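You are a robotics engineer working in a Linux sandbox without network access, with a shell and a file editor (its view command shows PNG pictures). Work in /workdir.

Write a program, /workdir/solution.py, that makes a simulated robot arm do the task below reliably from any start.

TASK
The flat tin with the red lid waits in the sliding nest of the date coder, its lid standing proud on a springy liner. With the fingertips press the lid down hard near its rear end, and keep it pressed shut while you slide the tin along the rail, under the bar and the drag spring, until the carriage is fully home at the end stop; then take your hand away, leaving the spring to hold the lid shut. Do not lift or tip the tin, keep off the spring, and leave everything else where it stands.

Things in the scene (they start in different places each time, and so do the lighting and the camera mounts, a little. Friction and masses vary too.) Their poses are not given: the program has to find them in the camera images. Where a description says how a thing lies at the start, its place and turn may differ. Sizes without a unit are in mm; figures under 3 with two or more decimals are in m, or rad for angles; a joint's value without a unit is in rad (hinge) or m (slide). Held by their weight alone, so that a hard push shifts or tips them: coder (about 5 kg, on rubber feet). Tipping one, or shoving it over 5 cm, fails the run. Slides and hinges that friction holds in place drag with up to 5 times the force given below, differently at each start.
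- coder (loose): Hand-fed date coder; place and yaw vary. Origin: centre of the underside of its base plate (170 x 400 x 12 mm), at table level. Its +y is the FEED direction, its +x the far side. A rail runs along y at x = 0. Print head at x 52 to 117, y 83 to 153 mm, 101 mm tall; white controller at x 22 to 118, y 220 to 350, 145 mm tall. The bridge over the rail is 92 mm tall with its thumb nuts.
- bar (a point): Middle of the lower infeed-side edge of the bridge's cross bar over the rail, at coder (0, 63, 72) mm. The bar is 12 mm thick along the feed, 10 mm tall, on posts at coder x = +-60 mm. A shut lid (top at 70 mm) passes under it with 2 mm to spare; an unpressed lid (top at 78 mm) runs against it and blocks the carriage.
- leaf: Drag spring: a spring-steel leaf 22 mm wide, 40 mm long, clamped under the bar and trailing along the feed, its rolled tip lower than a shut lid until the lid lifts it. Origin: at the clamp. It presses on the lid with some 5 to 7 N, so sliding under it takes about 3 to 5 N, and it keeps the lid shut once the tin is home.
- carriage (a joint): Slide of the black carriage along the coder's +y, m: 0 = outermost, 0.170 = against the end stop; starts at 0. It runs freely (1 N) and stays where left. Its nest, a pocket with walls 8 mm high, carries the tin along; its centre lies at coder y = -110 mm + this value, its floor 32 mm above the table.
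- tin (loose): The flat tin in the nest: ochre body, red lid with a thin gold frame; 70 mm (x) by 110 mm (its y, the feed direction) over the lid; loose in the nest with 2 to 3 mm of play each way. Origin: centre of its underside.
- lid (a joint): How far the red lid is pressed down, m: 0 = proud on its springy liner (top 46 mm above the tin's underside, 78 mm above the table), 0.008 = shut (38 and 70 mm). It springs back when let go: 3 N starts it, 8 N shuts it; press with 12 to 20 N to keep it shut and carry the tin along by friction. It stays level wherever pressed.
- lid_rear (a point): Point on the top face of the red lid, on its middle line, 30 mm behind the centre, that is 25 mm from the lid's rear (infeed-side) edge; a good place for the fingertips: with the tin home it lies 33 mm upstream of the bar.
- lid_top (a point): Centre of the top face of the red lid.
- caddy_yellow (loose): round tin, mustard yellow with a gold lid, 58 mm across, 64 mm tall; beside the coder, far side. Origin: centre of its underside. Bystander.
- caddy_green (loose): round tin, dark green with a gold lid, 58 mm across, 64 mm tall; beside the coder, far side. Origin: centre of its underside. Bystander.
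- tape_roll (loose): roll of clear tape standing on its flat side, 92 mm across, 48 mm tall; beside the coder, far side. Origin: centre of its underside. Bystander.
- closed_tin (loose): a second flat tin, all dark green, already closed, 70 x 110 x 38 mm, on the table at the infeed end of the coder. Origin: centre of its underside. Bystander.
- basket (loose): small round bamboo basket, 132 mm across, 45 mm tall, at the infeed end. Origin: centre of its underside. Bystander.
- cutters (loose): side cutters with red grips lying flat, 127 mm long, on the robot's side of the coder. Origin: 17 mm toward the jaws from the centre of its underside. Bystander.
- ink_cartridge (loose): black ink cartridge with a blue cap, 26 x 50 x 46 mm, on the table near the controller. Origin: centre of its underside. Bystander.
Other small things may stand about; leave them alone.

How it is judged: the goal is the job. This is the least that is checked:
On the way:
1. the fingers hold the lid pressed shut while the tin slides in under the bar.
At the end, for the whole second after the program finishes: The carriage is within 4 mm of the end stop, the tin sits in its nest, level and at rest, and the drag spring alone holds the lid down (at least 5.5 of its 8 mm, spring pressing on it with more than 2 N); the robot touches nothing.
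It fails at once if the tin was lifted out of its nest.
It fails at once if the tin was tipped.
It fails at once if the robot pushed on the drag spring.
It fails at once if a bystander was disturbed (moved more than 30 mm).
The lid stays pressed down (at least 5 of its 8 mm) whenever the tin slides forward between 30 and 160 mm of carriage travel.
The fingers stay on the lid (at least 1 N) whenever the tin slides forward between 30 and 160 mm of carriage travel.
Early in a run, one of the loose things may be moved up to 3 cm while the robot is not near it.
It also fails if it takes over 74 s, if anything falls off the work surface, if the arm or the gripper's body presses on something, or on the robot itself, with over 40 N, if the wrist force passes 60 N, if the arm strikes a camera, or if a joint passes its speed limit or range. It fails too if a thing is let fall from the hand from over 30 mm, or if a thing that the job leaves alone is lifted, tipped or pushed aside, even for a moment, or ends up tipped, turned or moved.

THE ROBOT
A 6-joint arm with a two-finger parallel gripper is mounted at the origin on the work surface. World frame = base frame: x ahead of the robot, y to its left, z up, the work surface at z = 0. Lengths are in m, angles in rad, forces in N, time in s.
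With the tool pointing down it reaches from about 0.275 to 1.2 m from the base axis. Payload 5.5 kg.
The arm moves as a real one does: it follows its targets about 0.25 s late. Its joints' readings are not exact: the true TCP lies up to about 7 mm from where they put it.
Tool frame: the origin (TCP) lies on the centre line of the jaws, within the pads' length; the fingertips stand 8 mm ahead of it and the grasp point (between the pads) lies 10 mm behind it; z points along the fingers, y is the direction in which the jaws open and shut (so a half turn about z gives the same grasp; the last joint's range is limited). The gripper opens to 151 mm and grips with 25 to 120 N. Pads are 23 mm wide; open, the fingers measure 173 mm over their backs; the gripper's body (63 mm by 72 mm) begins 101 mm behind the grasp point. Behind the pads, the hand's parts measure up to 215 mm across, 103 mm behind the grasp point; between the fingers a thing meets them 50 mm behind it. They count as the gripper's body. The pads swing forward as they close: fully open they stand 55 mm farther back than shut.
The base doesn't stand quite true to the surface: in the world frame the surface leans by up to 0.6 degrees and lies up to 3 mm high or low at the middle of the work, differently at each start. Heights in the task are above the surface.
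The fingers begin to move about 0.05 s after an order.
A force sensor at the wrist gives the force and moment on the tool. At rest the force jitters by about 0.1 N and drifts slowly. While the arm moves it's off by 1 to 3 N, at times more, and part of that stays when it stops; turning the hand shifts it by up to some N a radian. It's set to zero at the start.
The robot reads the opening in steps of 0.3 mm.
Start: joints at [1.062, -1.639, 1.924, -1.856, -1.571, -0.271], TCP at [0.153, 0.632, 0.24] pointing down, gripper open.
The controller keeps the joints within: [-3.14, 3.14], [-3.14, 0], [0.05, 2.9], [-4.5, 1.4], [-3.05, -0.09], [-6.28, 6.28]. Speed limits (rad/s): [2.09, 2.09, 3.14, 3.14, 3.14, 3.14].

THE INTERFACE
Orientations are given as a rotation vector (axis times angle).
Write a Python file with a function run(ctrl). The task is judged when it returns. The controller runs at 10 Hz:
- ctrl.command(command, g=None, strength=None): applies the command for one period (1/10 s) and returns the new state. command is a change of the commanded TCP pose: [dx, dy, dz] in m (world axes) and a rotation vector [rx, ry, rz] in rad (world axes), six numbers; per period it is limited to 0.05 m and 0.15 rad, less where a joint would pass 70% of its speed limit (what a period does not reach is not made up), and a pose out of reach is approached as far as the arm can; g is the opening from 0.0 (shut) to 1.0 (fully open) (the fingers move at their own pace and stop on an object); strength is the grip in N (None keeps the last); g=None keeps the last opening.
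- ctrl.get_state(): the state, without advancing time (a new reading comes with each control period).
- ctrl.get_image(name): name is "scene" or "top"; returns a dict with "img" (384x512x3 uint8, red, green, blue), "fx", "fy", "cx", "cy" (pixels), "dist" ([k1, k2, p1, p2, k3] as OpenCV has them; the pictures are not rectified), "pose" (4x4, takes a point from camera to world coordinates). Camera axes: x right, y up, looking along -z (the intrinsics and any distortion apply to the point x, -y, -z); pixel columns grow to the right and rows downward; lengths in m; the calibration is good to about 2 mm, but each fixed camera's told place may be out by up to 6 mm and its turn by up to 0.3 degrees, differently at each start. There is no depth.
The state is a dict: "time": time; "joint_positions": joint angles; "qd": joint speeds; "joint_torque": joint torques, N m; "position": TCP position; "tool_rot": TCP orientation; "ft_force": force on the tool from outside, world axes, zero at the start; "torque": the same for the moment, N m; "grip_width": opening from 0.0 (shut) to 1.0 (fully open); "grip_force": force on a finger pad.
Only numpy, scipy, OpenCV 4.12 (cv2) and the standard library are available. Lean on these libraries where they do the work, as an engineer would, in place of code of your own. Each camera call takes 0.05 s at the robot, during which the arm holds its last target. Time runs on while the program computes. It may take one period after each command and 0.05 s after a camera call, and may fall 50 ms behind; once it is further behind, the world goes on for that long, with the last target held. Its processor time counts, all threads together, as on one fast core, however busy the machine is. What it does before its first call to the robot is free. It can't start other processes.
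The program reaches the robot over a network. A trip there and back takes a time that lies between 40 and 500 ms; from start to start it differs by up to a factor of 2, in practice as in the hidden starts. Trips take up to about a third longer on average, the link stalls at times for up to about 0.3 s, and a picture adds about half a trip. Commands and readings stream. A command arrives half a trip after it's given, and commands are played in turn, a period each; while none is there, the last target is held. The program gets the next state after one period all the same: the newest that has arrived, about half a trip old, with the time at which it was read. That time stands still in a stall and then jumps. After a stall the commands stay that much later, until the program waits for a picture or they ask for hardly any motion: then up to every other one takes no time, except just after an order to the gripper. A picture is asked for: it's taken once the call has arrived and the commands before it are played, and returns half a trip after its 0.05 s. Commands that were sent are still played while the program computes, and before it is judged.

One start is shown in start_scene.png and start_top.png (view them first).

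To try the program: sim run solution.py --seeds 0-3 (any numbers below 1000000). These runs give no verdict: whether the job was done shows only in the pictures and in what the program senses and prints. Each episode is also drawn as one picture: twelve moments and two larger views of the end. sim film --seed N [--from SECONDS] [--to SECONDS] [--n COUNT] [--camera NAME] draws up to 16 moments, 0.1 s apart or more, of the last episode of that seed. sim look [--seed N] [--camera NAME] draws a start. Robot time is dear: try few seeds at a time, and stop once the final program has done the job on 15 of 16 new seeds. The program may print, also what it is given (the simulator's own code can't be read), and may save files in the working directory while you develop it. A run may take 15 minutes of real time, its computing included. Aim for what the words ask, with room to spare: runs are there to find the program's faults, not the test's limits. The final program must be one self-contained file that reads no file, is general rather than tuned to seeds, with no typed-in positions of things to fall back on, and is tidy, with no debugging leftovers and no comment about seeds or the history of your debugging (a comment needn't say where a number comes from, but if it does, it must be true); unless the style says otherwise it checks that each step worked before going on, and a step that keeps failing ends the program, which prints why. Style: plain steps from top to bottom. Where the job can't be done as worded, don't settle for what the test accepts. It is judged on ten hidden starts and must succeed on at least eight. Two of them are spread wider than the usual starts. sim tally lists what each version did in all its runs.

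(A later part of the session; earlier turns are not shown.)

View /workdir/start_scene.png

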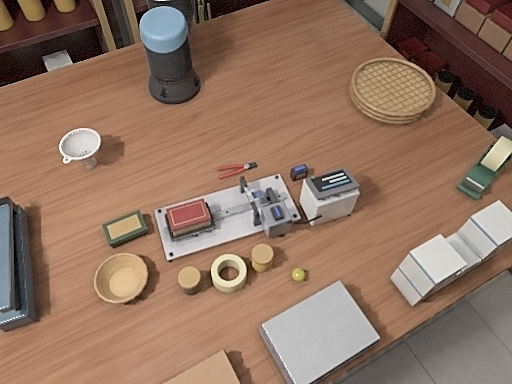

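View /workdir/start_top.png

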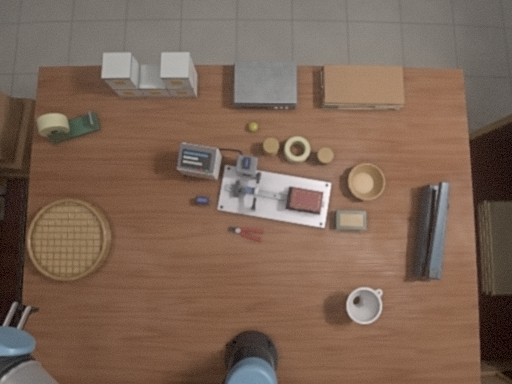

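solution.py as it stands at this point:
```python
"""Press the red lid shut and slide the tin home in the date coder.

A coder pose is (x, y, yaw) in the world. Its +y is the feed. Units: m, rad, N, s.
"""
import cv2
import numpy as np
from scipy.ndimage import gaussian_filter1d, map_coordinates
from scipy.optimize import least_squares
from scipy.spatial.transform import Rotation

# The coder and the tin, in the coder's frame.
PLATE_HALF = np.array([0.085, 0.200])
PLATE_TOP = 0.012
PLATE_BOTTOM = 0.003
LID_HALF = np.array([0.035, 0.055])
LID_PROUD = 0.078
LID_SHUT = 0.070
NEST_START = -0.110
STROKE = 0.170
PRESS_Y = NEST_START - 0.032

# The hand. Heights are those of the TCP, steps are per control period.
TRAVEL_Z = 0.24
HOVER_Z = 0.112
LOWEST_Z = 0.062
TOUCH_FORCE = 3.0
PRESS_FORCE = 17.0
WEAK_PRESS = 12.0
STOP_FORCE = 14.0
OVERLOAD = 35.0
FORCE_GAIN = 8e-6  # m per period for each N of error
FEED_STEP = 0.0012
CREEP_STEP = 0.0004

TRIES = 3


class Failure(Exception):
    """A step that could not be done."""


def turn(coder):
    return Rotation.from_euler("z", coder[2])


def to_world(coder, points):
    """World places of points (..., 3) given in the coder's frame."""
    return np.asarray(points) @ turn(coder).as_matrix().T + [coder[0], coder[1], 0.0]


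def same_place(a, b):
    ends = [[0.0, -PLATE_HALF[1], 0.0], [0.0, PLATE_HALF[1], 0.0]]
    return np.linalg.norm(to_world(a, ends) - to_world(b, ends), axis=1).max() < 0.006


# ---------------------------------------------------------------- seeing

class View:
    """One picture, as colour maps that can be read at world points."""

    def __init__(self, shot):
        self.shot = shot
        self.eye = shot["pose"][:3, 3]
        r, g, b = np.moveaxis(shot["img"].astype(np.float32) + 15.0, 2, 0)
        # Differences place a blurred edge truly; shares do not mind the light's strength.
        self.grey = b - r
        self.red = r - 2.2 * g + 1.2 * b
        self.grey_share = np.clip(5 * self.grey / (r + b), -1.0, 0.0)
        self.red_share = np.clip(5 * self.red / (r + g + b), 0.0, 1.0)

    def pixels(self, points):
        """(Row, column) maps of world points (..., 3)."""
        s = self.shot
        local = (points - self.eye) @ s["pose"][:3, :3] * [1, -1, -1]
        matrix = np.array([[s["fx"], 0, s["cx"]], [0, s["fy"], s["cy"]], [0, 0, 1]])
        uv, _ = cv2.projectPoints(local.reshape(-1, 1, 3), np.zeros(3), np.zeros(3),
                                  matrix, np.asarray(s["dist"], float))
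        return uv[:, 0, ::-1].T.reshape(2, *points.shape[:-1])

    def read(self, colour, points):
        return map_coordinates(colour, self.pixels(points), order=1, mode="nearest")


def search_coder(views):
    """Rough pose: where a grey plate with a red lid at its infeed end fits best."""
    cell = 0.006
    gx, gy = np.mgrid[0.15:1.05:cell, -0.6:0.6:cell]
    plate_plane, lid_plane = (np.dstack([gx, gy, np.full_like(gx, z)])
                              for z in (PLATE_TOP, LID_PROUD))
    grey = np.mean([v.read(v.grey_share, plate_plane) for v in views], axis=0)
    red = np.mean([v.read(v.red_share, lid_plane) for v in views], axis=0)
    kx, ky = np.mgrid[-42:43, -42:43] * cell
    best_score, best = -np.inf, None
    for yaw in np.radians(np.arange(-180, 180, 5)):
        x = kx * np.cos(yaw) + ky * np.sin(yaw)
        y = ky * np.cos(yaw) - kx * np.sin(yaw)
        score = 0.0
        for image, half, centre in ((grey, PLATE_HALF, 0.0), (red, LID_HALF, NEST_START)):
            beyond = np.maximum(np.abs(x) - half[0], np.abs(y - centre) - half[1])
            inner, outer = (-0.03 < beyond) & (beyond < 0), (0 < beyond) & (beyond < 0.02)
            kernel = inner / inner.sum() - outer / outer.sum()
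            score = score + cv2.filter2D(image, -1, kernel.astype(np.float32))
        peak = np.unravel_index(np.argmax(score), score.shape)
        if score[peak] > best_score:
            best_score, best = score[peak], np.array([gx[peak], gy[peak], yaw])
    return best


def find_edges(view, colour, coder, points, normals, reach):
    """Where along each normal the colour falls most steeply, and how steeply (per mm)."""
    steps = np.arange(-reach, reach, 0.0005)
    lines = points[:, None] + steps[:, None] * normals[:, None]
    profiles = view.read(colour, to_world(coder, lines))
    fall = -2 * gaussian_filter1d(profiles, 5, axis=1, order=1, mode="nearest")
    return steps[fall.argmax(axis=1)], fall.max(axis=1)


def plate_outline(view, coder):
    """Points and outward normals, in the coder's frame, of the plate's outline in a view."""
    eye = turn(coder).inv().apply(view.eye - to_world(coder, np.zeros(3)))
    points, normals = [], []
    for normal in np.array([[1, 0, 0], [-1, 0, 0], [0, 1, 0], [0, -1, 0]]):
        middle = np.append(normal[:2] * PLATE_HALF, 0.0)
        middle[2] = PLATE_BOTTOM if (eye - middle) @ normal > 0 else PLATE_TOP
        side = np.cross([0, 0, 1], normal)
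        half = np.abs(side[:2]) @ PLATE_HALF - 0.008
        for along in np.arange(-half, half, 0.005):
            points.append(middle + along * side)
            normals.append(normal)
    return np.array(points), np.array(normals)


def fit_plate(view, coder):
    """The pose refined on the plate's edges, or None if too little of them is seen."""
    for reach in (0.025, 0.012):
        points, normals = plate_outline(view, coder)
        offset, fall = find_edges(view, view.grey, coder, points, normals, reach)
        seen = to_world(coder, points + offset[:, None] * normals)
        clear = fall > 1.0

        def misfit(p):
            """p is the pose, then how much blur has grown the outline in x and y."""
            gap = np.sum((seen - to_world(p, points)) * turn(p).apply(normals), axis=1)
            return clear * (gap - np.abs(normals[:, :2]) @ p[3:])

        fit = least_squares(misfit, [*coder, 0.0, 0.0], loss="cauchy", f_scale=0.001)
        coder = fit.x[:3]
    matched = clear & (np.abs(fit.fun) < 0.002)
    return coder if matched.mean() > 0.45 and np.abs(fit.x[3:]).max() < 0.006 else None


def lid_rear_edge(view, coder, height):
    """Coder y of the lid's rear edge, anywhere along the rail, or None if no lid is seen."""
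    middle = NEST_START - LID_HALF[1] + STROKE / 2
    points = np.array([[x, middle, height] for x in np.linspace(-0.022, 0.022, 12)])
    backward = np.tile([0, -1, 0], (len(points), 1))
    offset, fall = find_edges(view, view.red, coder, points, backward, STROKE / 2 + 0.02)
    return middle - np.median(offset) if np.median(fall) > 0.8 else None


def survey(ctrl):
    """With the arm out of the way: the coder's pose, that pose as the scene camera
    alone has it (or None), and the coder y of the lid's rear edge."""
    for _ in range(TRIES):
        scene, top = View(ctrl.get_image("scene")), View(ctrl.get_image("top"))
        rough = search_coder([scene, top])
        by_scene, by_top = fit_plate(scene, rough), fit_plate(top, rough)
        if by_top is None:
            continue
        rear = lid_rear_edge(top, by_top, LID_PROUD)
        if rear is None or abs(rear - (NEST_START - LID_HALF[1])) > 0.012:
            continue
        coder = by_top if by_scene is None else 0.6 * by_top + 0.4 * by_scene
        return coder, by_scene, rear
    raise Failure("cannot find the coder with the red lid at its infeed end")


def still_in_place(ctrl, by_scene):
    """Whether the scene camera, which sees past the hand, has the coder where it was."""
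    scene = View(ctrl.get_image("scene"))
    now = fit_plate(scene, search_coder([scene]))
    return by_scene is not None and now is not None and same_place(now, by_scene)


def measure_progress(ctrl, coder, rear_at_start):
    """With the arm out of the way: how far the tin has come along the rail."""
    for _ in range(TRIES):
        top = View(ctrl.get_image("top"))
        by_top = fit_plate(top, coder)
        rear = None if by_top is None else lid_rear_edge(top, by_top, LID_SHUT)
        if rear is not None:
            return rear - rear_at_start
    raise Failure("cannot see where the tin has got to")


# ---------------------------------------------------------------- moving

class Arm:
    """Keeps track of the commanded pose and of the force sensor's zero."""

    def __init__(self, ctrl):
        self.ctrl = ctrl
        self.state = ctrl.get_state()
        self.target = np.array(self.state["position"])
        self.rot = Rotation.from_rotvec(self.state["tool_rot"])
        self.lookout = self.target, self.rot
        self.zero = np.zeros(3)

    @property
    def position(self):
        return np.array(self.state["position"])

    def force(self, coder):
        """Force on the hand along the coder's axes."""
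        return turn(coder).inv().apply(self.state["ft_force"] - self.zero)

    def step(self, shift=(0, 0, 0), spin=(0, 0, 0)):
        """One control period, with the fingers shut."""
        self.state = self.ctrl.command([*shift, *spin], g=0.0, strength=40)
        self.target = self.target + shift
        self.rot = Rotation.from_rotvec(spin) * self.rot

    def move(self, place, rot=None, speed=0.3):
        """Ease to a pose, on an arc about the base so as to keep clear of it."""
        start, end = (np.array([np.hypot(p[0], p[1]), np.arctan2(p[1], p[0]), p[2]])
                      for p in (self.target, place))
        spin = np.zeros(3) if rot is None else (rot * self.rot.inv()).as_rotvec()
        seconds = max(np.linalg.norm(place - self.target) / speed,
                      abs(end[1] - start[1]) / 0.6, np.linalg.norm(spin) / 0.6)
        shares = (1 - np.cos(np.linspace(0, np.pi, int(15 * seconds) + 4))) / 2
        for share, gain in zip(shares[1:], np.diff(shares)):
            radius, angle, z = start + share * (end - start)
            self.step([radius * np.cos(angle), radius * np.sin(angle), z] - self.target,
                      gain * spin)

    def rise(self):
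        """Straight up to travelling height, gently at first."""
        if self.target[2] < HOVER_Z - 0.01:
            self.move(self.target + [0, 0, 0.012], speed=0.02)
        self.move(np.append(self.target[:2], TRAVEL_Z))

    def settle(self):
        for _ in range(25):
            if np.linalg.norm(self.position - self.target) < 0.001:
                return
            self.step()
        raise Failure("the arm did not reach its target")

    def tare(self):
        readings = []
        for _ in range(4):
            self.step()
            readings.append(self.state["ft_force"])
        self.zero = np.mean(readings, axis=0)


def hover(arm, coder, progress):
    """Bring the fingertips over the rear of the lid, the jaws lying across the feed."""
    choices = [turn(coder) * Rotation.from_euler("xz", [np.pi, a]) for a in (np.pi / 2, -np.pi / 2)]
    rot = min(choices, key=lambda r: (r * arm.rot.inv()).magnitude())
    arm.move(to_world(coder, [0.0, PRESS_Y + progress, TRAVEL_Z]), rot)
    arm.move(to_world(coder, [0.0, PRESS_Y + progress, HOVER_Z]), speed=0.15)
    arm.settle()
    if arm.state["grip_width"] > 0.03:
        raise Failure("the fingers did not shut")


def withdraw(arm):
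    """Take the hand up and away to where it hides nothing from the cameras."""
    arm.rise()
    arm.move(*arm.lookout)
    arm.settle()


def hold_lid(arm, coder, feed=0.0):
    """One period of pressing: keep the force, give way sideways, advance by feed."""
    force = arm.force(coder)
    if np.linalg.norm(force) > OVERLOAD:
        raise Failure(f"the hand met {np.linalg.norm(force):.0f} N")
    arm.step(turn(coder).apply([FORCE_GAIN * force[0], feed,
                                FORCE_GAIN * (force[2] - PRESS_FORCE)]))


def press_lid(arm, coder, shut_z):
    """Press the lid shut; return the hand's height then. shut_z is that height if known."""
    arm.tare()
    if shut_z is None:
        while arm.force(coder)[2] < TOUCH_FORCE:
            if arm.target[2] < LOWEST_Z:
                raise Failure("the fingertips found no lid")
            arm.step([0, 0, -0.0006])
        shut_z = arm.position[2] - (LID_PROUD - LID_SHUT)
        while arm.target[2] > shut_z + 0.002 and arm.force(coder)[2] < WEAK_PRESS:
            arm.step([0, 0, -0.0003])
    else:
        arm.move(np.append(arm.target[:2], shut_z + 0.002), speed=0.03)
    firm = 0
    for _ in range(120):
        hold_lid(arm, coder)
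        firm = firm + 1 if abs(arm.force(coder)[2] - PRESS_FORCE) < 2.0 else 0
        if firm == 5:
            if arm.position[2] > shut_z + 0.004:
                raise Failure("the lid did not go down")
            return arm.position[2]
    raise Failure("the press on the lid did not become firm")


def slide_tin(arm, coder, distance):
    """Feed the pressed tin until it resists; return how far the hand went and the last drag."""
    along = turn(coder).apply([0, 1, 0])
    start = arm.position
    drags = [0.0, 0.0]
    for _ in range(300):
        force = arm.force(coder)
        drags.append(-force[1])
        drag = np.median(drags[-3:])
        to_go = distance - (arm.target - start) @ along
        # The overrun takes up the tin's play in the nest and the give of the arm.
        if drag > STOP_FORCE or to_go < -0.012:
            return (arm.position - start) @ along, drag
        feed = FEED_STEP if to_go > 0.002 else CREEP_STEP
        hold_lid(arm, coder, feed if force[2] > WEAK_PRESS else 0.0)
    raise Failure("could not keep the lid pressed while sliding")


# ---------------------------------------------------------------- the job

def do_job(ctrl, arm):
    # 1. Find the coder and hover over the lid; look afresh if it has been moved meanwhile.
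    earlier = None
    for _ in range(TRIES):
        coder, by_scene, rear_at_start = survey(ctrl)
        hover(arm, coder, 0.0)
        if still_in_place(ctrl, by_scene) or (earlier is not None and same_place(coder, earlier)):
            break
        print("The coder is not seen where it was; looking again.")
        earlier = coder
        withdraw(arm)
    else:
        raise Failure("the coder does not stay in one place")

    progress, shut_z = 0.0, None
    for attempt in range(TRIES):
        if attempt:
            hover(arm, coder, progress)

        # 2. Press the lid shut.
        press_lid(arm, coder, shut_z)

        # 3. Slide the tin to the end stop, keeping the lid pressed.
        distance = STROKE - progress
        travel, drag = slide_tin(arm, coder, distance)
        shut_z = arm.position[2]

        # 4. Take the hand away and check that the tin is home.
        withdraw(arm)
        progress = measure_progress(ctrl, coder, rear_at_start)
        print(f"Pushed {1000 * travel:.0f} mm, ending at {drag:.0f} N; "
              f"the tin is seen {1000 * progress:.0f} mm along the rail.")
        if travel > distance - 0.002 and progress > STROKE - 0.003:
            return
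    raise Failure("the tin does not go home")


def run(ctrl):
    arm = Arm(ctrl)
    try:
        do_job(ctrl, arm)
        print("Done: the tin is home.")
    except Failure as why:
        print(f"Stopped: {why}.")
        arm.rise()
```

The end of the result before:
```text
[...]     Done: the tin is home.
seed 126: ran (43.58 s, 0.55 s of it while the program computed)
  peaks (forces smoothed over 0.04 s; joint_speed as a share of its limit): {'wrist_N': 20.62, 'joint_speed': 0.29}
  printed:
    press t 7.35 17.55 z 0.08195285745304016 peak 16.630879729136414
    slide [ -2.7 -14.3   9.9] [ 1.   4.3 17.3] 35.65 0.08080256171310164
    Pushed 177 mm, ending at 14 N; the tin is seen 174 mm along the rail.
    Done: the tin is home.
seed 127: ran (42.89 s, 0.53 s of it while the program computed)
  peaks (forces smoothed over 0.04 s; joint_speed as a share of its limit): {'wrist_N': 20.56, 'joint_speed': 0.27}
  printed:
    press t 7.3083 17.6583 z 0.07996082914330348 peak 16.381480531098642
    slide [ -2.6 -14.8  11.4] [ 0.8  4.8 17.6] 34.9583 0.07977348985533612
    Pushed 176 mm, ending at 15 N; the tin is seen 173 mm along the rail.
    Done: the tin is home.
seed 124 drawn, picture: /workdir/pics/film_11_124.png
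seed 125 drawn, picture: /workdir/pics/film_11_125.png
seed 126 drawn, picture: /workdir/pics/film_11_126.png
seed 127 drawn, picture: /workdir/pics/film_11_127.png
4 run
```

```bash
cd /workdir; ls -t data/w_*; cat > l2.py <<'E'
import pickle,sys,numpy as np
from scipy.spatial.transform import Rotation
np.set_printoptions(precision=1,suppress=True,linewidth=200)
log,I=pickle.load(open(sys.argv[1],'rb'));c=I['c'];R=Rotation.from_euler('z',c[2]).inv(); o=np.array([c[0],c[1],0])
k=0
for i,(ph,t,s,z) in enumerate(log):
    k+=ph=='slide'
    if ph=='press' and i%5==0 or ph=='slide' and (k<30 and i%2==0 or i%8==0): print(ph,round(s['time'],1),R.apply(t-o)*1e3,R.apply(s['position']-o)*1e3,R.apply(s['ft_force']-z))
E
python3 l2.py $(ls data/w_4[0-5]* | head -1)
```

View /workdir/pics/film_11_126.png

```text
data/w_6477.pkl
data/w_6352.pkl
data/w_4126.pkl
data/w_4807.pkl
press 8.7 [  -0.  -142.   111.4] [  -0. -142.  112.] [0. 0. 0.]
press 9.2 [  -0.  -142.   108.4] [   0.  -142.   111.5] [-0.3  0.  -0. ]
press 9.7 [  -0.  -142.   105.4] [  -0.  -142.   108.8] [0.  0.4 0.1]
press 10.2 [  -0.  -142.   102.4] [  -0.  -142.   105.8] [ 0.1  0.2 -0.2]
press 10.7 [  -0.  -142.    99.4] [  -0.  -142.   102.9] [0.7 0.2 0.2]
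press 11.2 [  -0.  -142.    96.4] [  -0.  -142.    99.9] [-0.1  0.1  0. ]
press 11.7 [  -0.  -142.    93.4] [   0.  -142.    96.9] [0.2 0.2 0.3]
press 12.2 [  -0.  -142.    90.4] [  -0.  -142.    93.9] [ 0.2  0.2 -0.2]
press 12.7 [  -0.  -142.    87.4] [  -0.  -142.    90.9] [0.1 0.2 0.1]
press 13.2 [  -0.  -142.    85.3] [   0.1 -142.1   88. ] [-1.3  1.4  4.3]
press 13.7 [  -0.  -142.    83.8] [   0.1 -142.1   85.8] [-1.6  1.5  5.6]
press 14.2 [  -0.  -142.    83.1] [   0.2 -142.2   84.3] [-2.2  1.7  5.8]
press 14.7 [  -0.1 -142.    82.7] [   0.2 -142.2   83.5] [-1.8  1.7  6.7]
press 15.2 [  -0.2 -142.    82.3] [   0.1 -142.2   83.1] [-1.4  1.8  7. ]
press 15.7 [  -0.2 -142.    81.9] [   0.1 -142.2   82.7] [-1.1  2.   7.2]
press 16.1 [  -0.3 -142.    81.5] [   0.1 -142.2   82.4] [-0.8  2.   7.4]
press 16.6 [  -0.3 -142.    81.2] [   0.2 -142.3   82.1] [-1.7  3.  11.2]
press 17.1 [  -0.4 -142.    81. ] [   0.3 -142.4   82. ] [-2.3  3.7 15.1]
slide 17.8 [  -0.5 -139.6   81. ] [   0.3 -142.5   82. ] [-2.2  4.2 16.9]
slide 17.9 [  -0.5 -137.2   81. ] [   0.3 -142.5   81.9] [-2.1  4.2 17.3]
slide 18.1 [  -0.6 -134.8   81. ] [   0.3 -142.2   82.1] [-1.1 -3.2 12.3]
slide 18.4 [  -0.6 -133.6   80.9] [   0.3 -140.3   82.1] [ 0.3 -3.1 10.5]
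slide 18.6 [  -0.6 -133.6   80.8] [   0.3 -138.    82.1] [-0.4 -3.5 10.7]
slide 18.8 [  -0.6 -133.6   80.7] [   0.3 -135.9   82. ] [ 0.5 -4.1 10.2]
slide 18.9 [  -0.6 -133.6   80.6] [   0.3 -135.    82. ] [-0.1 -4.3 11.4]
slide 19.1 [  -0.6 -133.6   80.5] [   0.3 -134.9   82. ] [-0.7 -3.8 12.7]
slide 19.4 [  -0.6 -131.2   80.4] [   0.4 -134.9   82. ] [-1.3 -3.6 14.2]
slide 19.6 [  -0.6 -128.8   80.4] [   0.4 -134.9   81.9] [-2.2 -3.4 15.8]
slide 19.8 [  -0.7 -126.4   80.4] [   0.4 -134.1   81.9] [-2.3 -4.4 16. ]
slide 19.9 [  -0.7 -124.    80.4] [   0.4 -132.2   81.8] [-2.7 -4.  17. ]
slide 20.1 [  -0.7 -121.6   80.4] [   0.4 -129.9   81.8] [-2.1 -4.  16.6]
slide 20.4 [  -0.8 -119.2   80.3] [   0.4 -127.5   81.8] [-1.7 -4.1 16.9]
slide 20.6 [  -0.8 -116.8   80.3] [   0.4 -125.1   81.8] [-1.3 -3.3 16. ]
slide 21.4 [  -0.8 -107.2   80.3] [   0.3 -115.5   81.7] [-0.4 -3.7 15.4]
slide 22.1 [ -0.9 -97.6  80.1] [   0.3 -105.9   81.7] [-0.1 -3.9 15.7]
slide 22.9 [ -0.9 -88.   80.1] [  0.4 -96.3  81.6] [-0.1 -4.3 16.1]
slide 23.8 [ -0.9 -78.4  80. ] [  0.4 -86.7  81.5] [ 0.  -3.9 16.5]
slide 24.6 [ -0.9 -68.8  79.9] [  0.4 -77.   81.5] [ 0.9 -4.3 15.5]
slide 25.4 [ -0.8 -59.2  79.8] [  0.4 -67.4  81.4] [ 0.  -4.2 16.2]
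slide 26.1 [ -0.9 -49.6  79.8] [  0.5 -57.8  81.3] [-0.2 -3.7 16.6]
slide 26.9 [ -0.9 -40.   79.8] [  0.5 -48.1  81.3] [ 0.  -3.9 15.8]
slide 27.8 [ -0.8 -30.4  79.7] [  0.5 -38.5  81.2] [ 0.3 -4.  15.8]
slide 28.6 [ -0.8 -20.8  79.6] [  0.5 -28.9  81.1] [ 0.2 -3.7 16.7]
slide 29.4 [ -0.8 -11.2  79.6] [  0.6 -19.2  81.1] [ 0.2 -3.7 16.3]
slide 30.1 [-0.8 -1.6 79.5] [ 0.6 -9.6 81. ] [-0.  -3.7 15.7]
slide 30.9 [-0.8  8.  79.4] [ 0.6 -0.  80.9] [-0.  -4.2 15.9]
slide 31.8 [-0.8 17.6 79.4] [ 0.7  9.5 80.9] [-0.2 -5.5 16.5]
slide 32.5 [-0.8 26.4 79.3] [ 0.7 19.2 80.8] [ 0.  -5.7 16.6]
slide 33.4 [-0.8 29.6 79.3] [ 0.7 26.2 80.8] [-0.2 -4.6 16.6]
slide 34.1 [-0.8 32.8 79.3] [ 0.7 29.5 80.8] [ 0.2 -4.6 16.5]
slide 35.0 [-0.8 36.  79.2] [ 0.7 32.7 80.7] [-0.1 -5.  16.5]
```

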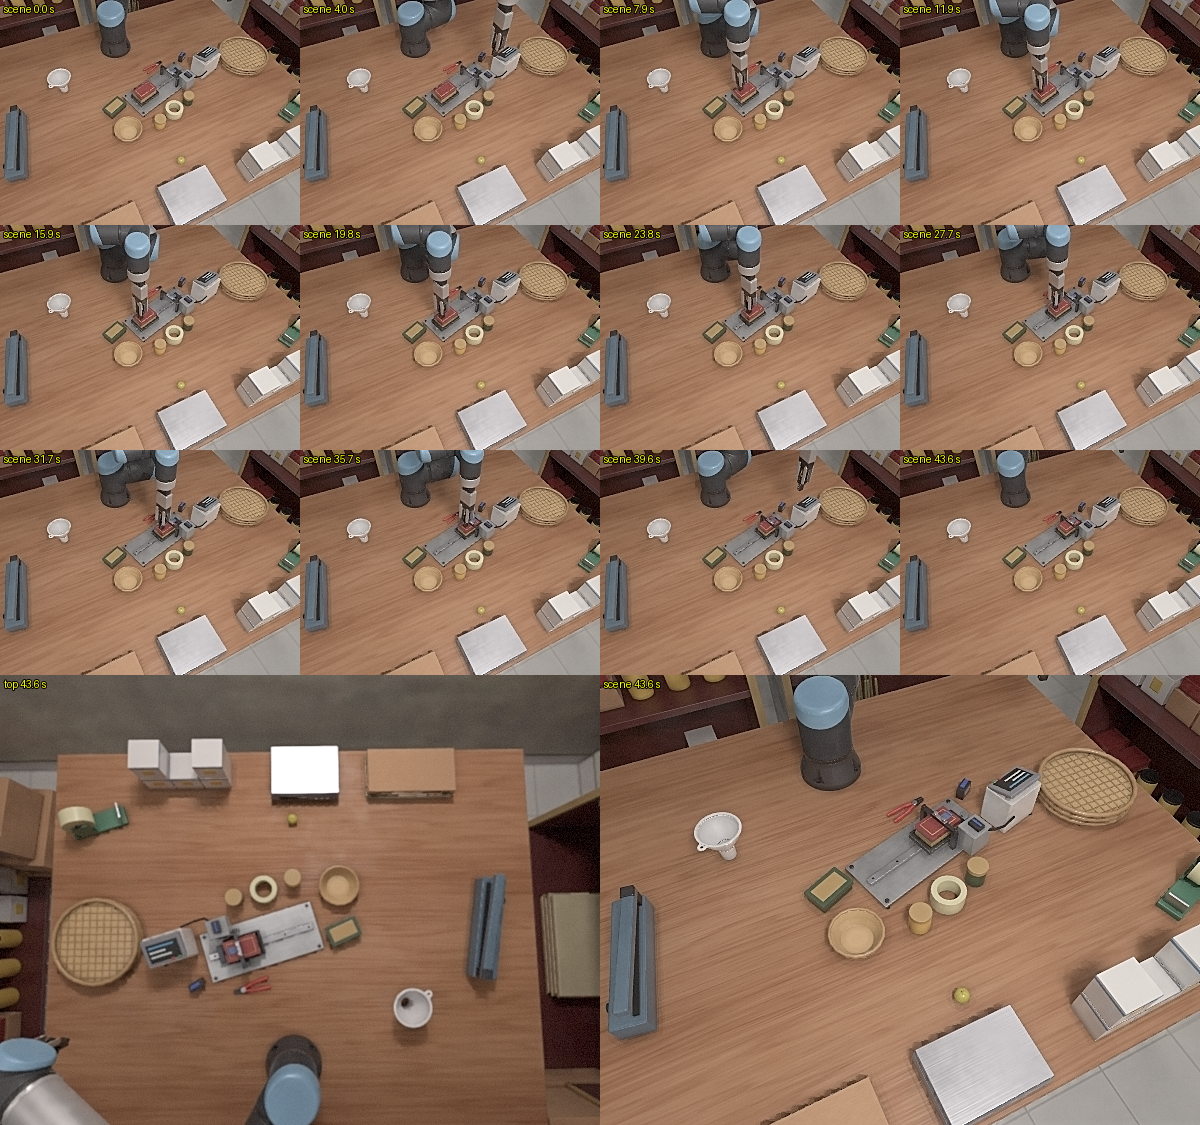

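```bash
cd /workdir; python3 - <<'E'
s=open('solution.py').read()
def rep(a,b):
    global s
    assert a in s,a
    s=s.replace(a,b)
rep(".max() < 0.006 else None",".max() < 0.009 else None")
rep("speed=0.3):","speed=0.45):")
rep("abs(end[1] - start[1]) / 0.6","abs(end[1] - start[1]) / 0.9")
rep("HOVER_Z]), speed=0.15)","HOVER_Z]), speed=0.2)")
rep("speed=0.02)","speed=0.03)")
rep("PRESS_FORCE = 17.0","PRESS_FORCE = 17.5")
a=s.index("def slide_tin"); b=s.index("# ---------------------------------------------------------------- the job")
s=s[:a]+'''def slide_tin(arm, coder, distance):
    """Feed the pressed tin until it resists; return how far the hand went."""
    along = turn(coder).apply([0, 1, 0])
    start, first_target = arm.position, arm.target
    forces = [arm.force(coder)]
    for _ in range(300):
        _, drag, press = np.median(forces[-3:], axis=0) * [1, -1, 1]
        fed = (arm.target - first_target) @ along
        # The overrun takes up the tin's play in the nest and the give of the arm.
        if drag > STOP_FORCE or fed > distance + 0.012:
            travel, presses = (arm.position - start) @ along, np.array(forces)[:, 2]
            print(f"Slid {1000 * travel:.0f} mm, pressing with {presses.min():.0f} to "
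                  f"{presses.max():.0f} N, against {drag:.0f} N at the end.")
            return travel
        # Start gently, as taking up the drag eases the press; creep up to the stop.
        feed = np.clip(0.2 * fed, START_STEP, FEED_STEP if fed < distance - 0.002 else CREEP_STEP)
        hold_lid(arm, coder, feed if press > WEAK_PRESS else 0.0)
        forces.append(arm.force(coder))
    raise Failure("could not keep the lid pressed while sliding")


'''+s[b:]
rep("FEED_STEP = 0.0012","START_STEP = 0.00005\nFEED_STEP = 0.0012")
rep("travel, drag = slide_tin","travel = slide_tin")
rep('''        print(f"Pushed {1000 * travel:.0f} mm, ending at {drag:.0f} N; "
              f"the tin is seen {1000 * progress:.0f} mm along the rail.")''','''        print(f"The tin is seen {1000 * progress:.0f} mm along the rail.")''')
rep('''    """Press the lid shut; return the hand's height then. shut_z is that height if known."""''','''    """Press the lid shut. shut_z is the hand's height on the shut lid, or None to feel for it."""''')
rep('''down")
            return arm.position[2]''','''down")
            return''')
open('solution.py','w').write(s)
E
(cat solution.py; echo FAULT=True; cat wrap.txt) > w.py; sim run w.py --seeds 114; sim run solution.py --seeds 2000-2003
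```

```text
seed 114: ran (10.21 s, 0.29 s of it while the program computed)
  peaks (forces smoothed over 0.04 s; joint_speed as a share of its limit): {'wrist_N': 1.35, 'joint_speed': 0.42}
  printed:
    Stopped: the arm did not reach its target.
seed 114 drawn, picture: /workdir/pics/film_12_114.png
1 run
seed 2000: ran (41.8 s, 0.53 s of it while the program computed)
  peaks (forces smoothed over 0.04 s; joint_speed as a share of its limit): {'wrist_N': 28.41, 'joint_speed': 0.33}
  printed:
    Slid 176 mm, pressing with 14 to 18 N, against 14 N at the end.
    The tin is seen 175 mm along the rail.
    Done: the tin is home.
seed 2001: ran (42.44 s, 0.54 s of it while the program computed)
  peaks (forces smoothed over 0.04 s; joint_speed as a share of its limit): {'wrist_N': 20.65, 'joint_speed': 0.38}
  printed:
    Slid 178 mm, pressing with 12 to 17 N, against 14 N at the end.
    The tin is seen 172 mm along the rail.
    Done: the tin is home.
seed 2002: ran (38.74 s, 0.54 s of it while the program computed)
  peaks (forces smoothed over 0.04 s; joint_speed as a share of its limit): {'wrist_N': 32.2, 'joint_speed': 0.39}
  printed:
    Slid 176 mm, pressing with 16 to 21 N, against 15 N at the end.
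    The tin is seen 174 mm along the rail.
    Done: the tin is home.
seed 2003: ran (41.69 s, 0.55 s of it while the program computed)
  peaks (forces smoothed over 0.04 s; joint_speed as a share of its limit): {'wrist_N': 21.37, 'joint_speed': 0.38}
  printed:
    Slid 179 mm, pressing with 13 to 17 N, against 14 N at the end.
    The tin is seen 173 mm along the rail.
    Done: the tin is home.
seed 2000 drawn, picture: /workdir/pics/film_16_2000.png
seed 2001 drawn, picture: /workdir/pics/film_16_2001.png
seed 2002 drawn, picture: /workdir/pics/film_16_2002.png
seed 2003 drawn, picture: /workdir/pics/film_16_2003.png
4 run
```

```bash
cd /workdir; python3 - <<'E'
s=open('solution.py').read()
def rep(a,b):
    global s
    assert a in s,a
    s=s.replace(a,b)
rep("speed=0.45):","speed=0.42):")
rep('''        seconds = max(np.linalg.norm(place - self.target) / speed,
                      abs(end[1] - start[1]) / 0.9, np.linalg.norm(spin) / 0.6)''','''        length = np.linalg.norm((end - start) * [1, max(start[0], end[0]), 1])
        seconds = max(length / speed, abs(end[1] - start[1]) / 0.9, np.linalg.norm(spin) / 0.6)''')
a=s.index("    def settle"); b=s.index("    def tare")
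s=s[:a]+'''    def settle(self):
        """Wait until the arm is at its target, making up any motion the controller dropped."""
        place, rot = self.target, self.rot
        for _ in range(TRIES):
            for _ in range(20):
                if np.linalg.norm(self.position - place) < 0.001:
                    return
                self.step()
            self.target, self.rot = self.position, Rotation.from_rotvec(self.state["tool_rot"])
            self.move(place, rot, speed=0.1)
        raise Failure("the arm does not reach its target")

'''+s[b:]
rep("CREEP_STEP = 0.0004","CREEP_STEP = 0.00025")
rep("for _ in range(300)","for _ in range(350)")
open('solution.py','w').write(s)
E
(cat solution.py; echo FAULT=True; cat wrap.txt) > w.py; sim run w.py --seeds 114
```

```text
seed 114: stopped at 74.00 s: out of time (74.0 s, 1.05 s of it while the program computed)
  peaks (forces smoothed over 0.04 s; joint_speed as a share of its limit): {'wrist_N': 18.03, 'joint_speed': 0.32}
  printed:
    The coder is not seen where it was; looking again.
    press t 21.2833 31.3917 z None peak 16.524874353324396
    Slid 155 mm, pressing with 11 to 17 N, against 6 N at the end.
    slide [-1.7 -6.1 10.9] [ 0.7  5.1 17.4] 50.9917 0.08050198487924262
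    The tin is seen 154 mm along the rail.
    press t 63.5583 68.5583 z None peak 16.563006166729764
seed 114 drawn, picture: /workdir/pics/film_17_114.png
1 run
```

```bash
cd /workdir; sim run solution.py --seeds 3000-3007 | grep -v drawn; ls pics | tail -9
```

```text
seed 3000: ran (44.76 s, 0.53 s of it while the program computed)
  peaks (forces smoothed over 0.04 s; joint_speed as a share of its limit): {'wrist_N': 23.8, 'joint_speed': 0.31}
  printed:
    Slid 176 mm, pressing with 13 to 19 N, against 15 N at the end.
    The tin is seen 173 mm along the rail.
    Done: the tin is home.
seed 3001: ran (42.03 s, 0.53 s of it while the program computed)
  peaks (forces smoothed over 0.04 s; joint_speed as a share of its limit): {'wrist_N': 25.98, 'joint_speed': 0.31}
  printed:
    Slid 175 mm, pressing with 14 to 20 N, against 15 N at the end.
    The tin is seen 174 mm along the rail.
    Done: the tin is home.
seed 3002: ran (42.81 s, 0.55 s of it while the program computed)
  peaks (forces smoothed over 0.04 s; joint_speed as a share of its limit): {'wrist_N': 24.18, 'joint_speed': 0.31}
  printed:
    Slid 175 mm, pressing with 14 to 18 N, against 16 N at the end.
    The tin is seen 172 mm along the rail.
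    Done: the tin is home.
seed 3003: ran (42.73 s, 0.57 s of it while the program computed)
  peaks (forces smoothed over 0.04 s; joint_speed as a share of its limit): {'wrist_N': 23.76, 'joint_speed': 0.31}
  printed:
    Slid 175 mm, pressing with 13 to 17 N, against 15 N at the end.
    The tin is seen 174 mm along the rail.
    Done: the tin is home.
seed 3004: ran (44.07 s, 0.53 s of it while the program computed)
  peaks (forces smoothed over 0.04 s; joint_speed as a share of its limit): {'wrist_N': 21.92, 'joint_speed': 0.3}
  printed:
    Slid 176 mm, pressing with 14 to 18 N, against 15 N at the end.
    The tin is seen 173 mm along the rail.
    Done: the tin is home.
seed 3005: ran (42.67 s, 0.53 s of it while the program computed)
  peaks (forces smoothed over 0.04 s; joint_speed as a share of its limit): {'wrist_N': 22.37, 'joint_speed': 0.3}
  printed:
    Slid 175 mm, pressing with 14 to 19 N, against 15 N at the end.
    The tin is seen 172 mm along the rail.
    Done: the tin is home.
seed 3006: ran (41.78 s, 0.52 s of it while the program computed)
  peaks (forces smoothed over 0.04 s; joint_speed as a share of its limit): {'wrist_N': 26.67, 'joint_speed': 0.31}
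  printed:
    Slid 176 mm, pressing with 15 to 19 N, against 16 N at the end.
    The tin is seen 173 mm along the rail.
    Done: the tin is home.
seed 3007: ran (41.62 s, 0.51 s of it while the program computed)
  peaks (forces smoothed over 0.04 s; joint_speed as a share of its limit): {'wrist_N': 26.29, 'joint_speed': 0.31}
  printed:
    Slid 175 mm, pressing with 14 to 18 N, against 15 N at the end.
    The tin is seen 173 mm along the rail.
    Done: the tin is home.
8 run
film_25_3003.png
film_25_3004.png
film_25_3005.png
film_25_3006.png
film_25_3007.png
film_6_0.png
film_6_1.png
film_7_113.png
look_1.png
```

```bash
cd /workdir; sim run solution.py --seeds 3008-3015 | grep -v drawn; sim tally; python3 - <<'E'
import cv2,glob,numpy as np
T=[]
for s in range(3000,3016):
    a=cv2.imread(glob.glob(f'pics/film_*_{s}.png')[0]); T.append(cv2.resize(a[760:1000,740:1080],None,fx=1.4,fy=1.4,interpolation=cv2.INTER_CUBIC))
cv2.imwrite('o.png',np.vstack([np.hstack(T[i:i+4]) for i in range(0,16,4)]))
E
sim film --seed 3004 --from 33 --to 39 --n 4 --camera scene
```

View /workdir/o.png

```text
seed 3008: ran (42.73 s, 0.54 s of it while the program computed)
  peaks (forces smoothed over 0.04 s; joint_speed as a share of its limit): {'wrist_N': 22.12, 'joint_speed': 0.29}
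  printed:
    Slid 175 mm, pressing with 14 to 18 N, against 14 N at the end.
    The tin is seen 172 mm along the rail.
    Done: the tin is home.
seed 3009: ran (43.88 s, 0.55 s of it while the program computed)
  peaks (forces smoothed over 0.04 s; joint_speed as a share of its limit): {'wrist_N': 22.23, 'joint_speed': 0.32}
  printed:
    Slid 175 mm, pressing with 14 to 18 N, against 14 N at the end.
    The tin is seen 170 mm along the rail.
    Done: the tin is home.
seed 3010: ran (42.47 s, 0.55 s of it while the program computed)
  peaks (forces smoothed over 0.04 s; joint_speed as a share of its limit): {'wrist_N': 27.5, 'joint_speed': 0.32}
  printed:
    Slid 176 mm, pressing with 14 to 19 N, against 14 N at the end.
    The tin is seen 173 mm along the rail.
    Done: the tin is home.
seed 3011: ran (44.64 s, 0.56 s of it while the program computed)
  peaks (forces smoothed over 0.04 s; joint_speed as a share of its limit): {'wrist_N': 21.58, 'joint_speed': 0.3}
  printed:
    Slid 176 mm, pressing with 13 to 18 N, against 15 N at the end.
    The tin is seen 172 mm along the rail.
    Done: the tin is home.
seed 3012: ran (43.66 s, 0.53 s of it while the program computed)
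  peaks (forces smoothed over 0.04 s; joint_speed as a share of its limit): {'wrist_N': 23.62, 'joint_speed': 0.31}
  printed:
    Slid 175 mm, pressing with 15 to 17 N, against 15 N at the end.
    The tin is seen 173 mm along the rail.
    Done: the tin is home.
seed 3013: ran (44.77 s, 0.53 s of it while the program computed)
  peaks (forces smoothed over 0.04 s; joint_speed as a share of its limit): {'wrist_N': 22.57, 'joint_speed': 0.31}
  printed:
    Slid 176 mm, pressing with 14 to 18 N, against 14 N at the end.
    The tin is seen 171 mm along the rail.
    Done: the tin is home.
seed 3014: ran (44.77 s, 0.53 s of it while the program computed)
  peaks (forces smoothed over 0.04 s; joint_speed as a share of its limit): {'wrist_N': 19.99, 'joint_speed': 0.32}
  printed:
    Slid 176 mm, pressing with 12 to 18 N, against 14 N at the end.
    The tin is seen 169 mm along the rail.
    Done: the tin is home.
seed 3015: ran (42.35 s, 0.55 s of it while the program computed)
  peaks (forces smoothed over 0.04 s; joint_speed as a share of its limit): {'wrist_N': 24.19, 'joint_speed': 0.31}
  printed:
    Slid 175 mm, pressing with 15 to 19 N, against 15 N at the end.
    The tin is seen 173 mm along the rail.
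    Done: the tin is home.
8 run
version 1, grab.py: 4 runs, on seeds 0-3; peak wrist force 0 N, highest fall 0 mm, largest shift of a thing to be left alone 0 mm
version 2, exp.py: 2 runs, on seeds 0-1; peak wrist force 28 N, highest fall 0 mm, largest shift of a thing to be left alone 0 mm
version 3, w.py: 1 runs, on seeds 113; peak wrist force 21 N, highest fall 0 mm, largest shift of a thing to be left alone 0 mm
version 4, w.py: 4 runs, on seeds 124-127; peak wrist force 26 N, highest fall 0 mm, largest shift of a thing to be left alone 0 mm
version 5, w.py: 1 runs, on seeds 114; peak wrist force 1 N, highest fall 0 mm, largest shift of a thing to be left alone 0 mm
version 6, solution.py: 4 runs, on seeds 2000-2003; peak wrist force 32 N, highest fall 0 mm, largest shift of a thing to be left alone 0 mm
version 7, w.py: 1 runs, on seeds 114; peak wrist force 18 N, highest fall 0 mm, largest shift of a thing to be left alone 0 mm
version 8, solution.py as it stands: 16 runs, on seeds 3000-3015; peak wrist force 28 N, highest fall 0 mm, largest shift of a thing to be left alone 0 mm
picture: /workdir/pics/part_0_3004.png
```

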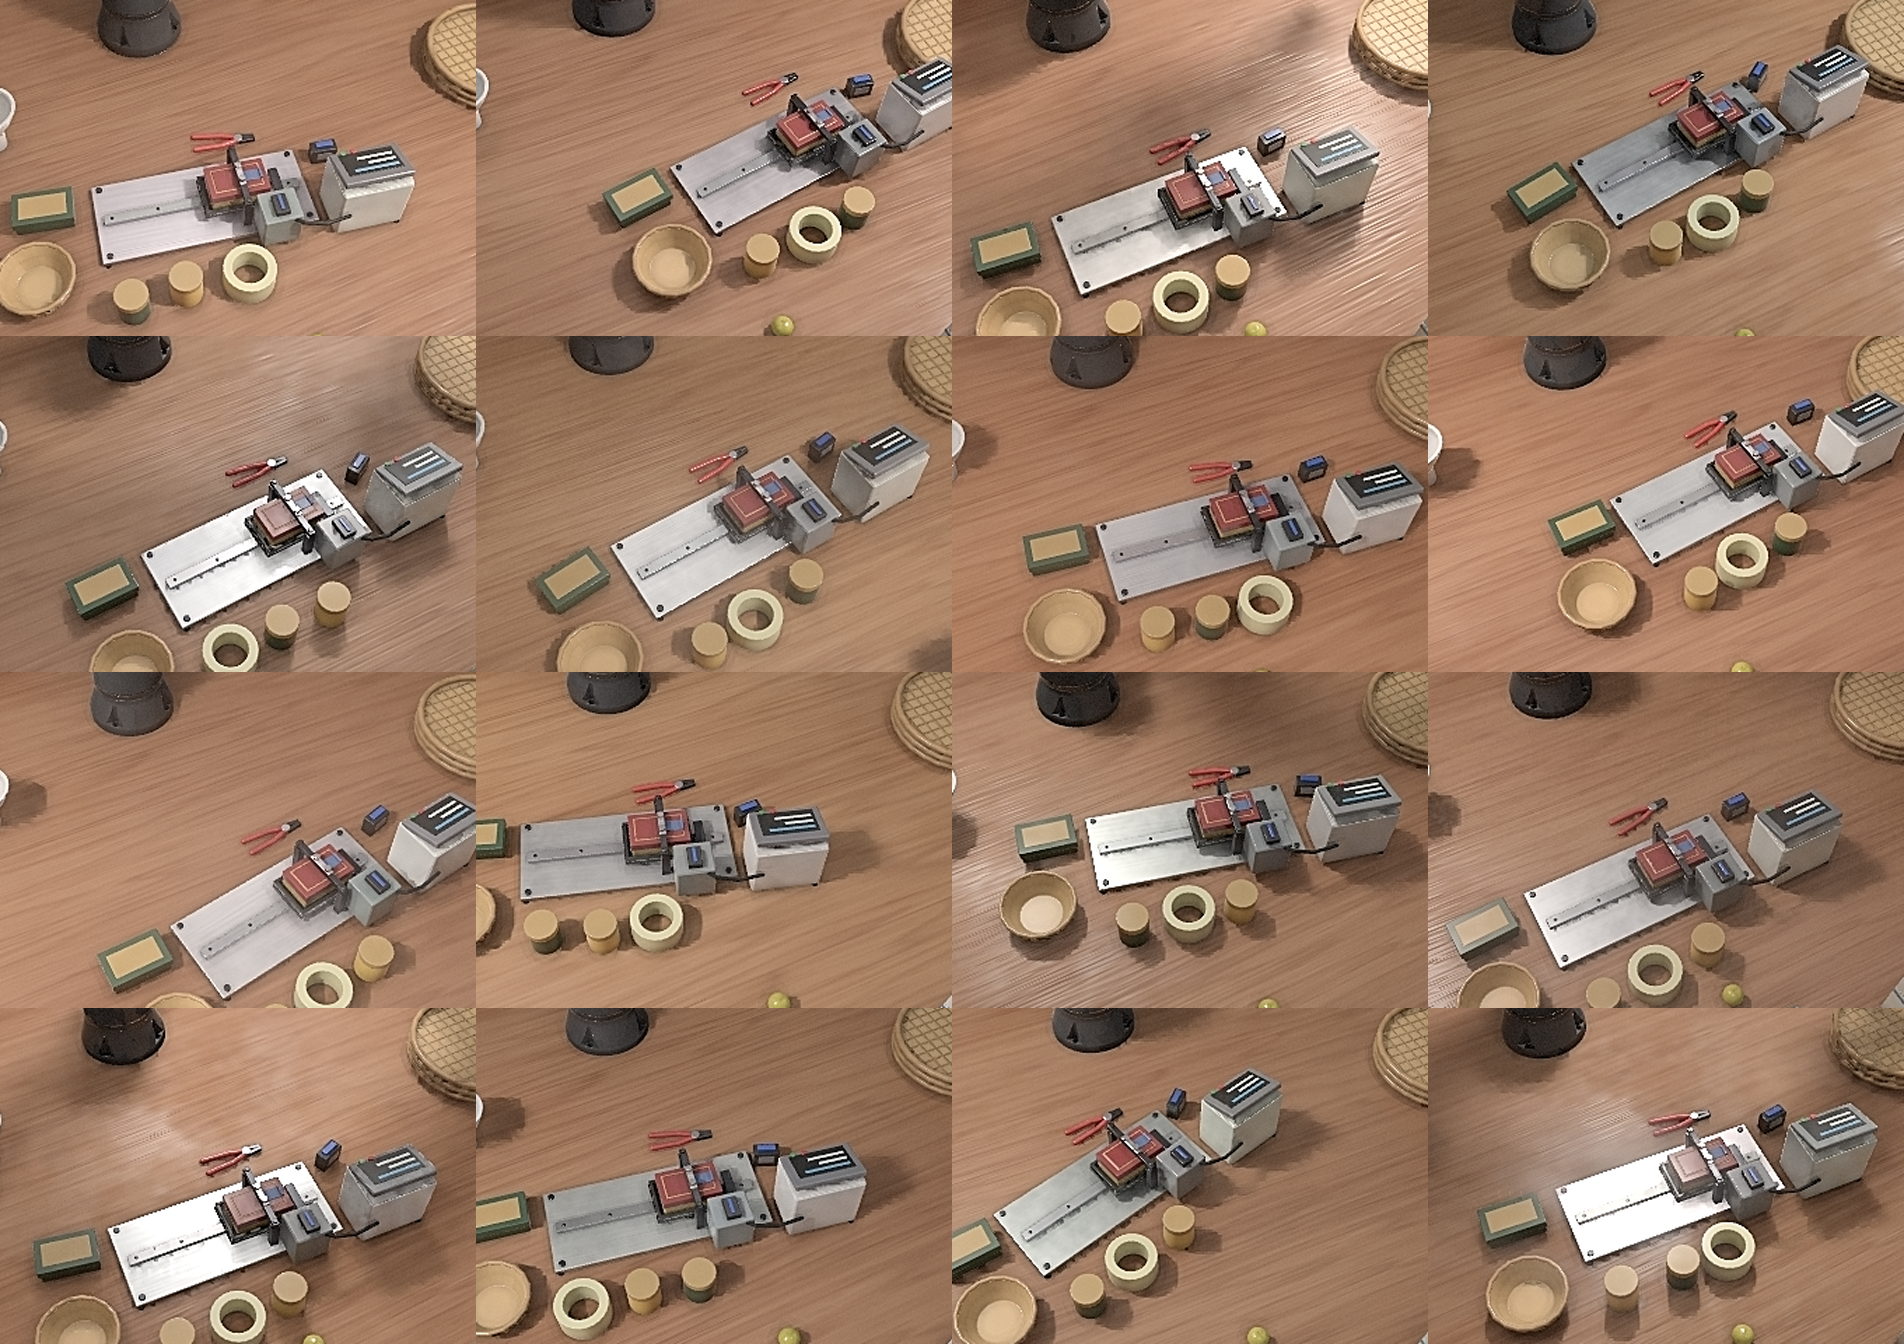

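View /workdir/pics/part_0_3004.png

```bash
cd /workdir; rm -rf data looks __pycache__ exp.py grab.py l.py l2.py per.py sq.py t.py t2.py t3.py v.py w.py wrap.txt o.png z.png; ls; sed -n '/^# -* moving/,$p' solution.py
```

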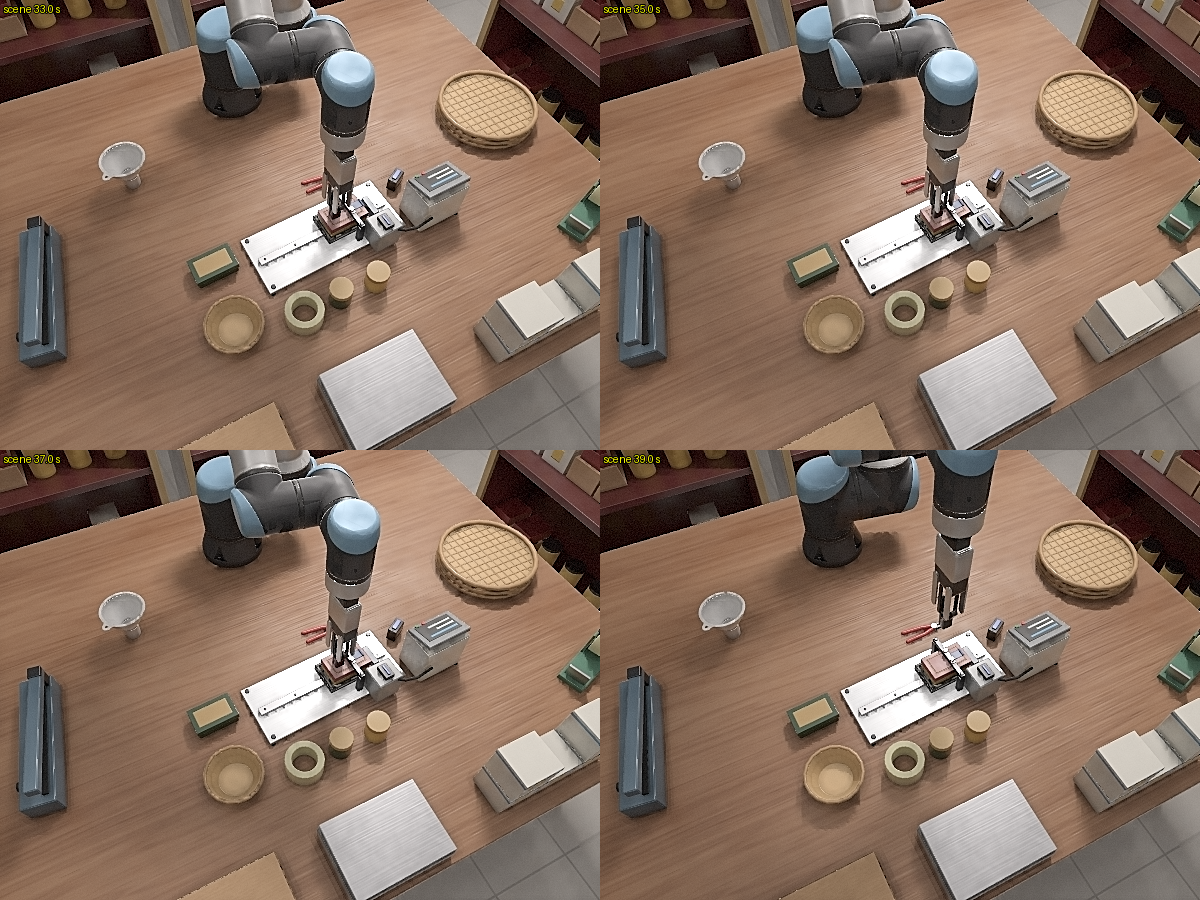

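```text
pics
solution.py
start_scene.png
start_top.png
# ---------------------------------------------------------------- moving

class Arm:
    """Keeps track of the commanded pose and of the force sensor's zero."""

    def __init__(self, ctrl):
        self.ctrl = ctrl
        self.state = ctrl.get_state()
        self.target = np.array(self.state["position"])
        self.rot = Rotation.from_rotvec(self.state["tool_rot"])
        self.lookout = self.target, self.rot
        self.zero = np.zeros(3)

    @property
    def position(self):
        return np.array(self.state["position"])

    def force(self, coder):
        """Force on the hand along the coder's axes."""
        return turn(coder).inv().apply(self.state["ft_force"] - self.zero)

    def step(self, shift=(0, 0, 0), spin=(0, 0, 0)):
        """One control period, with the fingers shut."""
        self.state = self.ctrl.command([*shift, *spin], g=0.0, strength=40)
        self.target = self.target + shift
        self.rot = Rotation.from_rotvec(spin) * self.rot

    def move(self, place, rot=None, speed=0.42):
        """Ease to a pose, on an arc about the base so as to keep clear of it."""
        start, end = (np.array([np.hypot(p[0], p[1]), np.arctan2(p[1], p[0]), p[2]])
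                      for p in (self.target, place))
        spin = np.zeros(3) if rot is None else (rot * self.rot.inv()).as_rotvec()
        length = np.linalg.norm((end - start) * [1, max(start[0], end[0]), 1])
        seconds = max(length / speed, abs(end[1] - start[1]) / 0.9, np.linalg.norm(spin) / 0.6)
        shares = (1 - np.cos(np.linspace(0, np.pi, int(15 * seconds) + 4))) / 2
        for share, gain in zip(shares[1:], np.diff(shares)):
            radius, angle, z = start + share * (end - start)
            self.step([radius * np.cos(angle), radius * np.sin(angle), z] - self.target,
                      gain * spin)

    def rise(self):
        """Straight up to travelling height, gently at first."""
        if self.target[2] < HOVER_Z - 0.01:
            self.move(self.target + [0, 0, 0.012], speed=0.03)
        self.move(np.append(self.target[:2], TRAVEL_Z))

    def settle(self):
        """Wait until the arm is at its target, making up any motion the controller dropped."""
        place, rot = self.target, self.rot
        for _ in range(TRIES):
            for _ in range(20):
                if np.linalg.norm(self.position - place) < 0.001:
                    return
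                self.step()
            self.target, self.rot = self.position, Rotation.from_rotvec(self.state["tool_rot"])
            self.move(place, rot, speed=0.1)
        raise Failure("the arm does not reach its target")

    def tare(self):
        readings = []
        for _ in range(4):
            self.step()
            readings.append(self.state["ft_force"])
        self.zero = np.mean(readings, axis=0)


def hover(arm, coder, progress):
    """Bring the fingertips over the rear of the lid, the jaws lying across the feed."""
    choices = [turn(coder) * Rotation.from_euler("xz", [np.pi, a]) for a in (np.pi / 2, -np.pi / 2)]
    rot = min(choices, key=lambda r: (r * arm.rot.inv()).magnitude())
    arm.move(to_world(coder, [0.0, PRESS_Y + progress, TRAVEL_Z]), rot)
    arm.move(to_world(coder, [0.0, PRESS_Y + progress, HOVER_Z]), speed=0.2)
    arm.settle()
    if arm.state["grip_width"] > 0.03:
        raise Failure("the fingers did not shut")


def withdraw(arm):
    """Take the hand up and away to where it hides nothing from the cameras."""
    arm.rise()
    arm.move(*arm.lookout)
    arm.settle()


def hold_lid(arm, coder, feed=0.0):
    """One period of pressing: keep the force, give way sideways, advance by feed."""
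    force = arm.force(coder)
    if np.linalg.norm(force) > OVERLOAD:
        raise Failure(f"the hand met {np.linalg.norm(force):.0f} N")
    arm.step(turn(coder).apply([FORCE_GAIN * force[0], feed,
                                FORCE_GAIN * (force[2] - PRESS_FORCE)]))


def press_lid(arm, coder, shut_z):
    """Press the lid shut. shut_z is the hand's height on the shut lid, or None to feel for it."""
    arm.tare()
    if shut_z is None:
        while arm.force(coder)[2] < TOUCH_FORCE:
            if arm.target[2] < LOWEST_Z:
                raise Failure("the fingertips found no lid")
            arm.step([0, 0, -0.0006])
        shut_z = arm.position[2] - (LID_PROUD - LID_SHUT)
        while arm.target[2] > shut_z + 0.002 and arm.force(coder)[2] < WEAK_PRESS:
            arm.step([0, 0, -0.0003])
    else:
        arm.move(np.append(arm.target[:2], shut_z + 0.002), speed=0.03)
    firm = 0
    for _ in range(120):
        hold_lid(arm, coder)
        firm = firm + 1 if abs(arm.force(coder)[2] - PRESS_FORCE) < 2.0 else 0
        if firm == 5:
            if arm.position[2] > shut_z + 0.004:
                raise Failure("the lid did not go down")
            return
    raise Failure("the press on the lid did not become firm")


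def slide_tin(arm, coder, distance):
    """Feed the pressed tin until it resists; return how far the hand went."""
    along = turn(coder).apply([0, 1, 0])
    start, first_target = arm.position, arm.target
    forces = [arm.force(coder)]
    for _ in range(350):
        _, drag, press = np.median(forces[-3:], axis=0) * [1, -1, 1]
        fed = (arm.target - first_target) @ along
        # The overrun takes up the tin's play in the nest and the give of the arm.
        if drag > STOP_FORCE or fed > distance + 0.012:
            travel, presses = (arm.position - start) @ along, np.array(forces)[:, 2]
            print(f"Slid {1000 * travel:.0f} mm, pressing with {presses.min():.0f} to "
                  f"{presses.max():.0f} N, against {drag:.0f} N at the end.")
            return travel
        # Start gently, as taking up the drag eases the press; creep up to the stop.
        feed = np.clip(0.2 * fed, START_STEP, FEED_STEP if fed < distance - 0.002 else CREEP_STEP)
        hold_lid(arm, coder, feed if press > WEAK_PRESS else 0.0)
        forces.append(arm.force(coder))
    raise Failure("could not keep the lid pressed while sliding")


# ---------------------------------------------------------------- the job

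def do_job(ctrl, arm):
    # 1. Find the coder and hover over the lid; look afresh if it has been moved meanwhile.
    earlier = None
    for _ in range(TRIES):
        coder, by_scene, rear_at_start = survey(ctrl)
        hover(arm, coder, 0.0)
        if still_in_place(ctrl, by_scene) or (earlier is not None and same_place(coder, earlier)):
            break
        print("The coder is not seen where it was; looking again.")
        earlier = coder
        withdraw(arm)
    else:
        raise Failure("the coder does not stay in one place")

    progress, shut_z = 0.0, None
    for attempt in range(TRIES):
        if attempt:
            hover(arm, coder, progress)

        # 2. Press the lid shut.
        press_lid(arm, coder, shut_z)

        # 3. Slide the tin to the end stop, keeping the lid pressed.
        distance = STROKE - progress
        travel = slide_tin(arm, coder, distance)
        shut_z = arm.position[2]

        # 4. Take the hand away and check that the tin is home.
        withdraw(arm)
        progress = measure_progress(ctrl, coder, rear_at_start)
        print(f"The tin is seen {1000 * progress:.0f} mm along the rail.")
        if travel > distance - 0.002 and progress > STROKE - 0.003:
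            return
    raise Failure("the tin does not go home")


def run(ctrl):
    arm = Arm(ctrl)
    try:
        do_job(ctrl, arm)
        print("Done: the tin is home.")
    except Failure as why:
        print(f"Stopped: {why}.")
        arm.rise()
```

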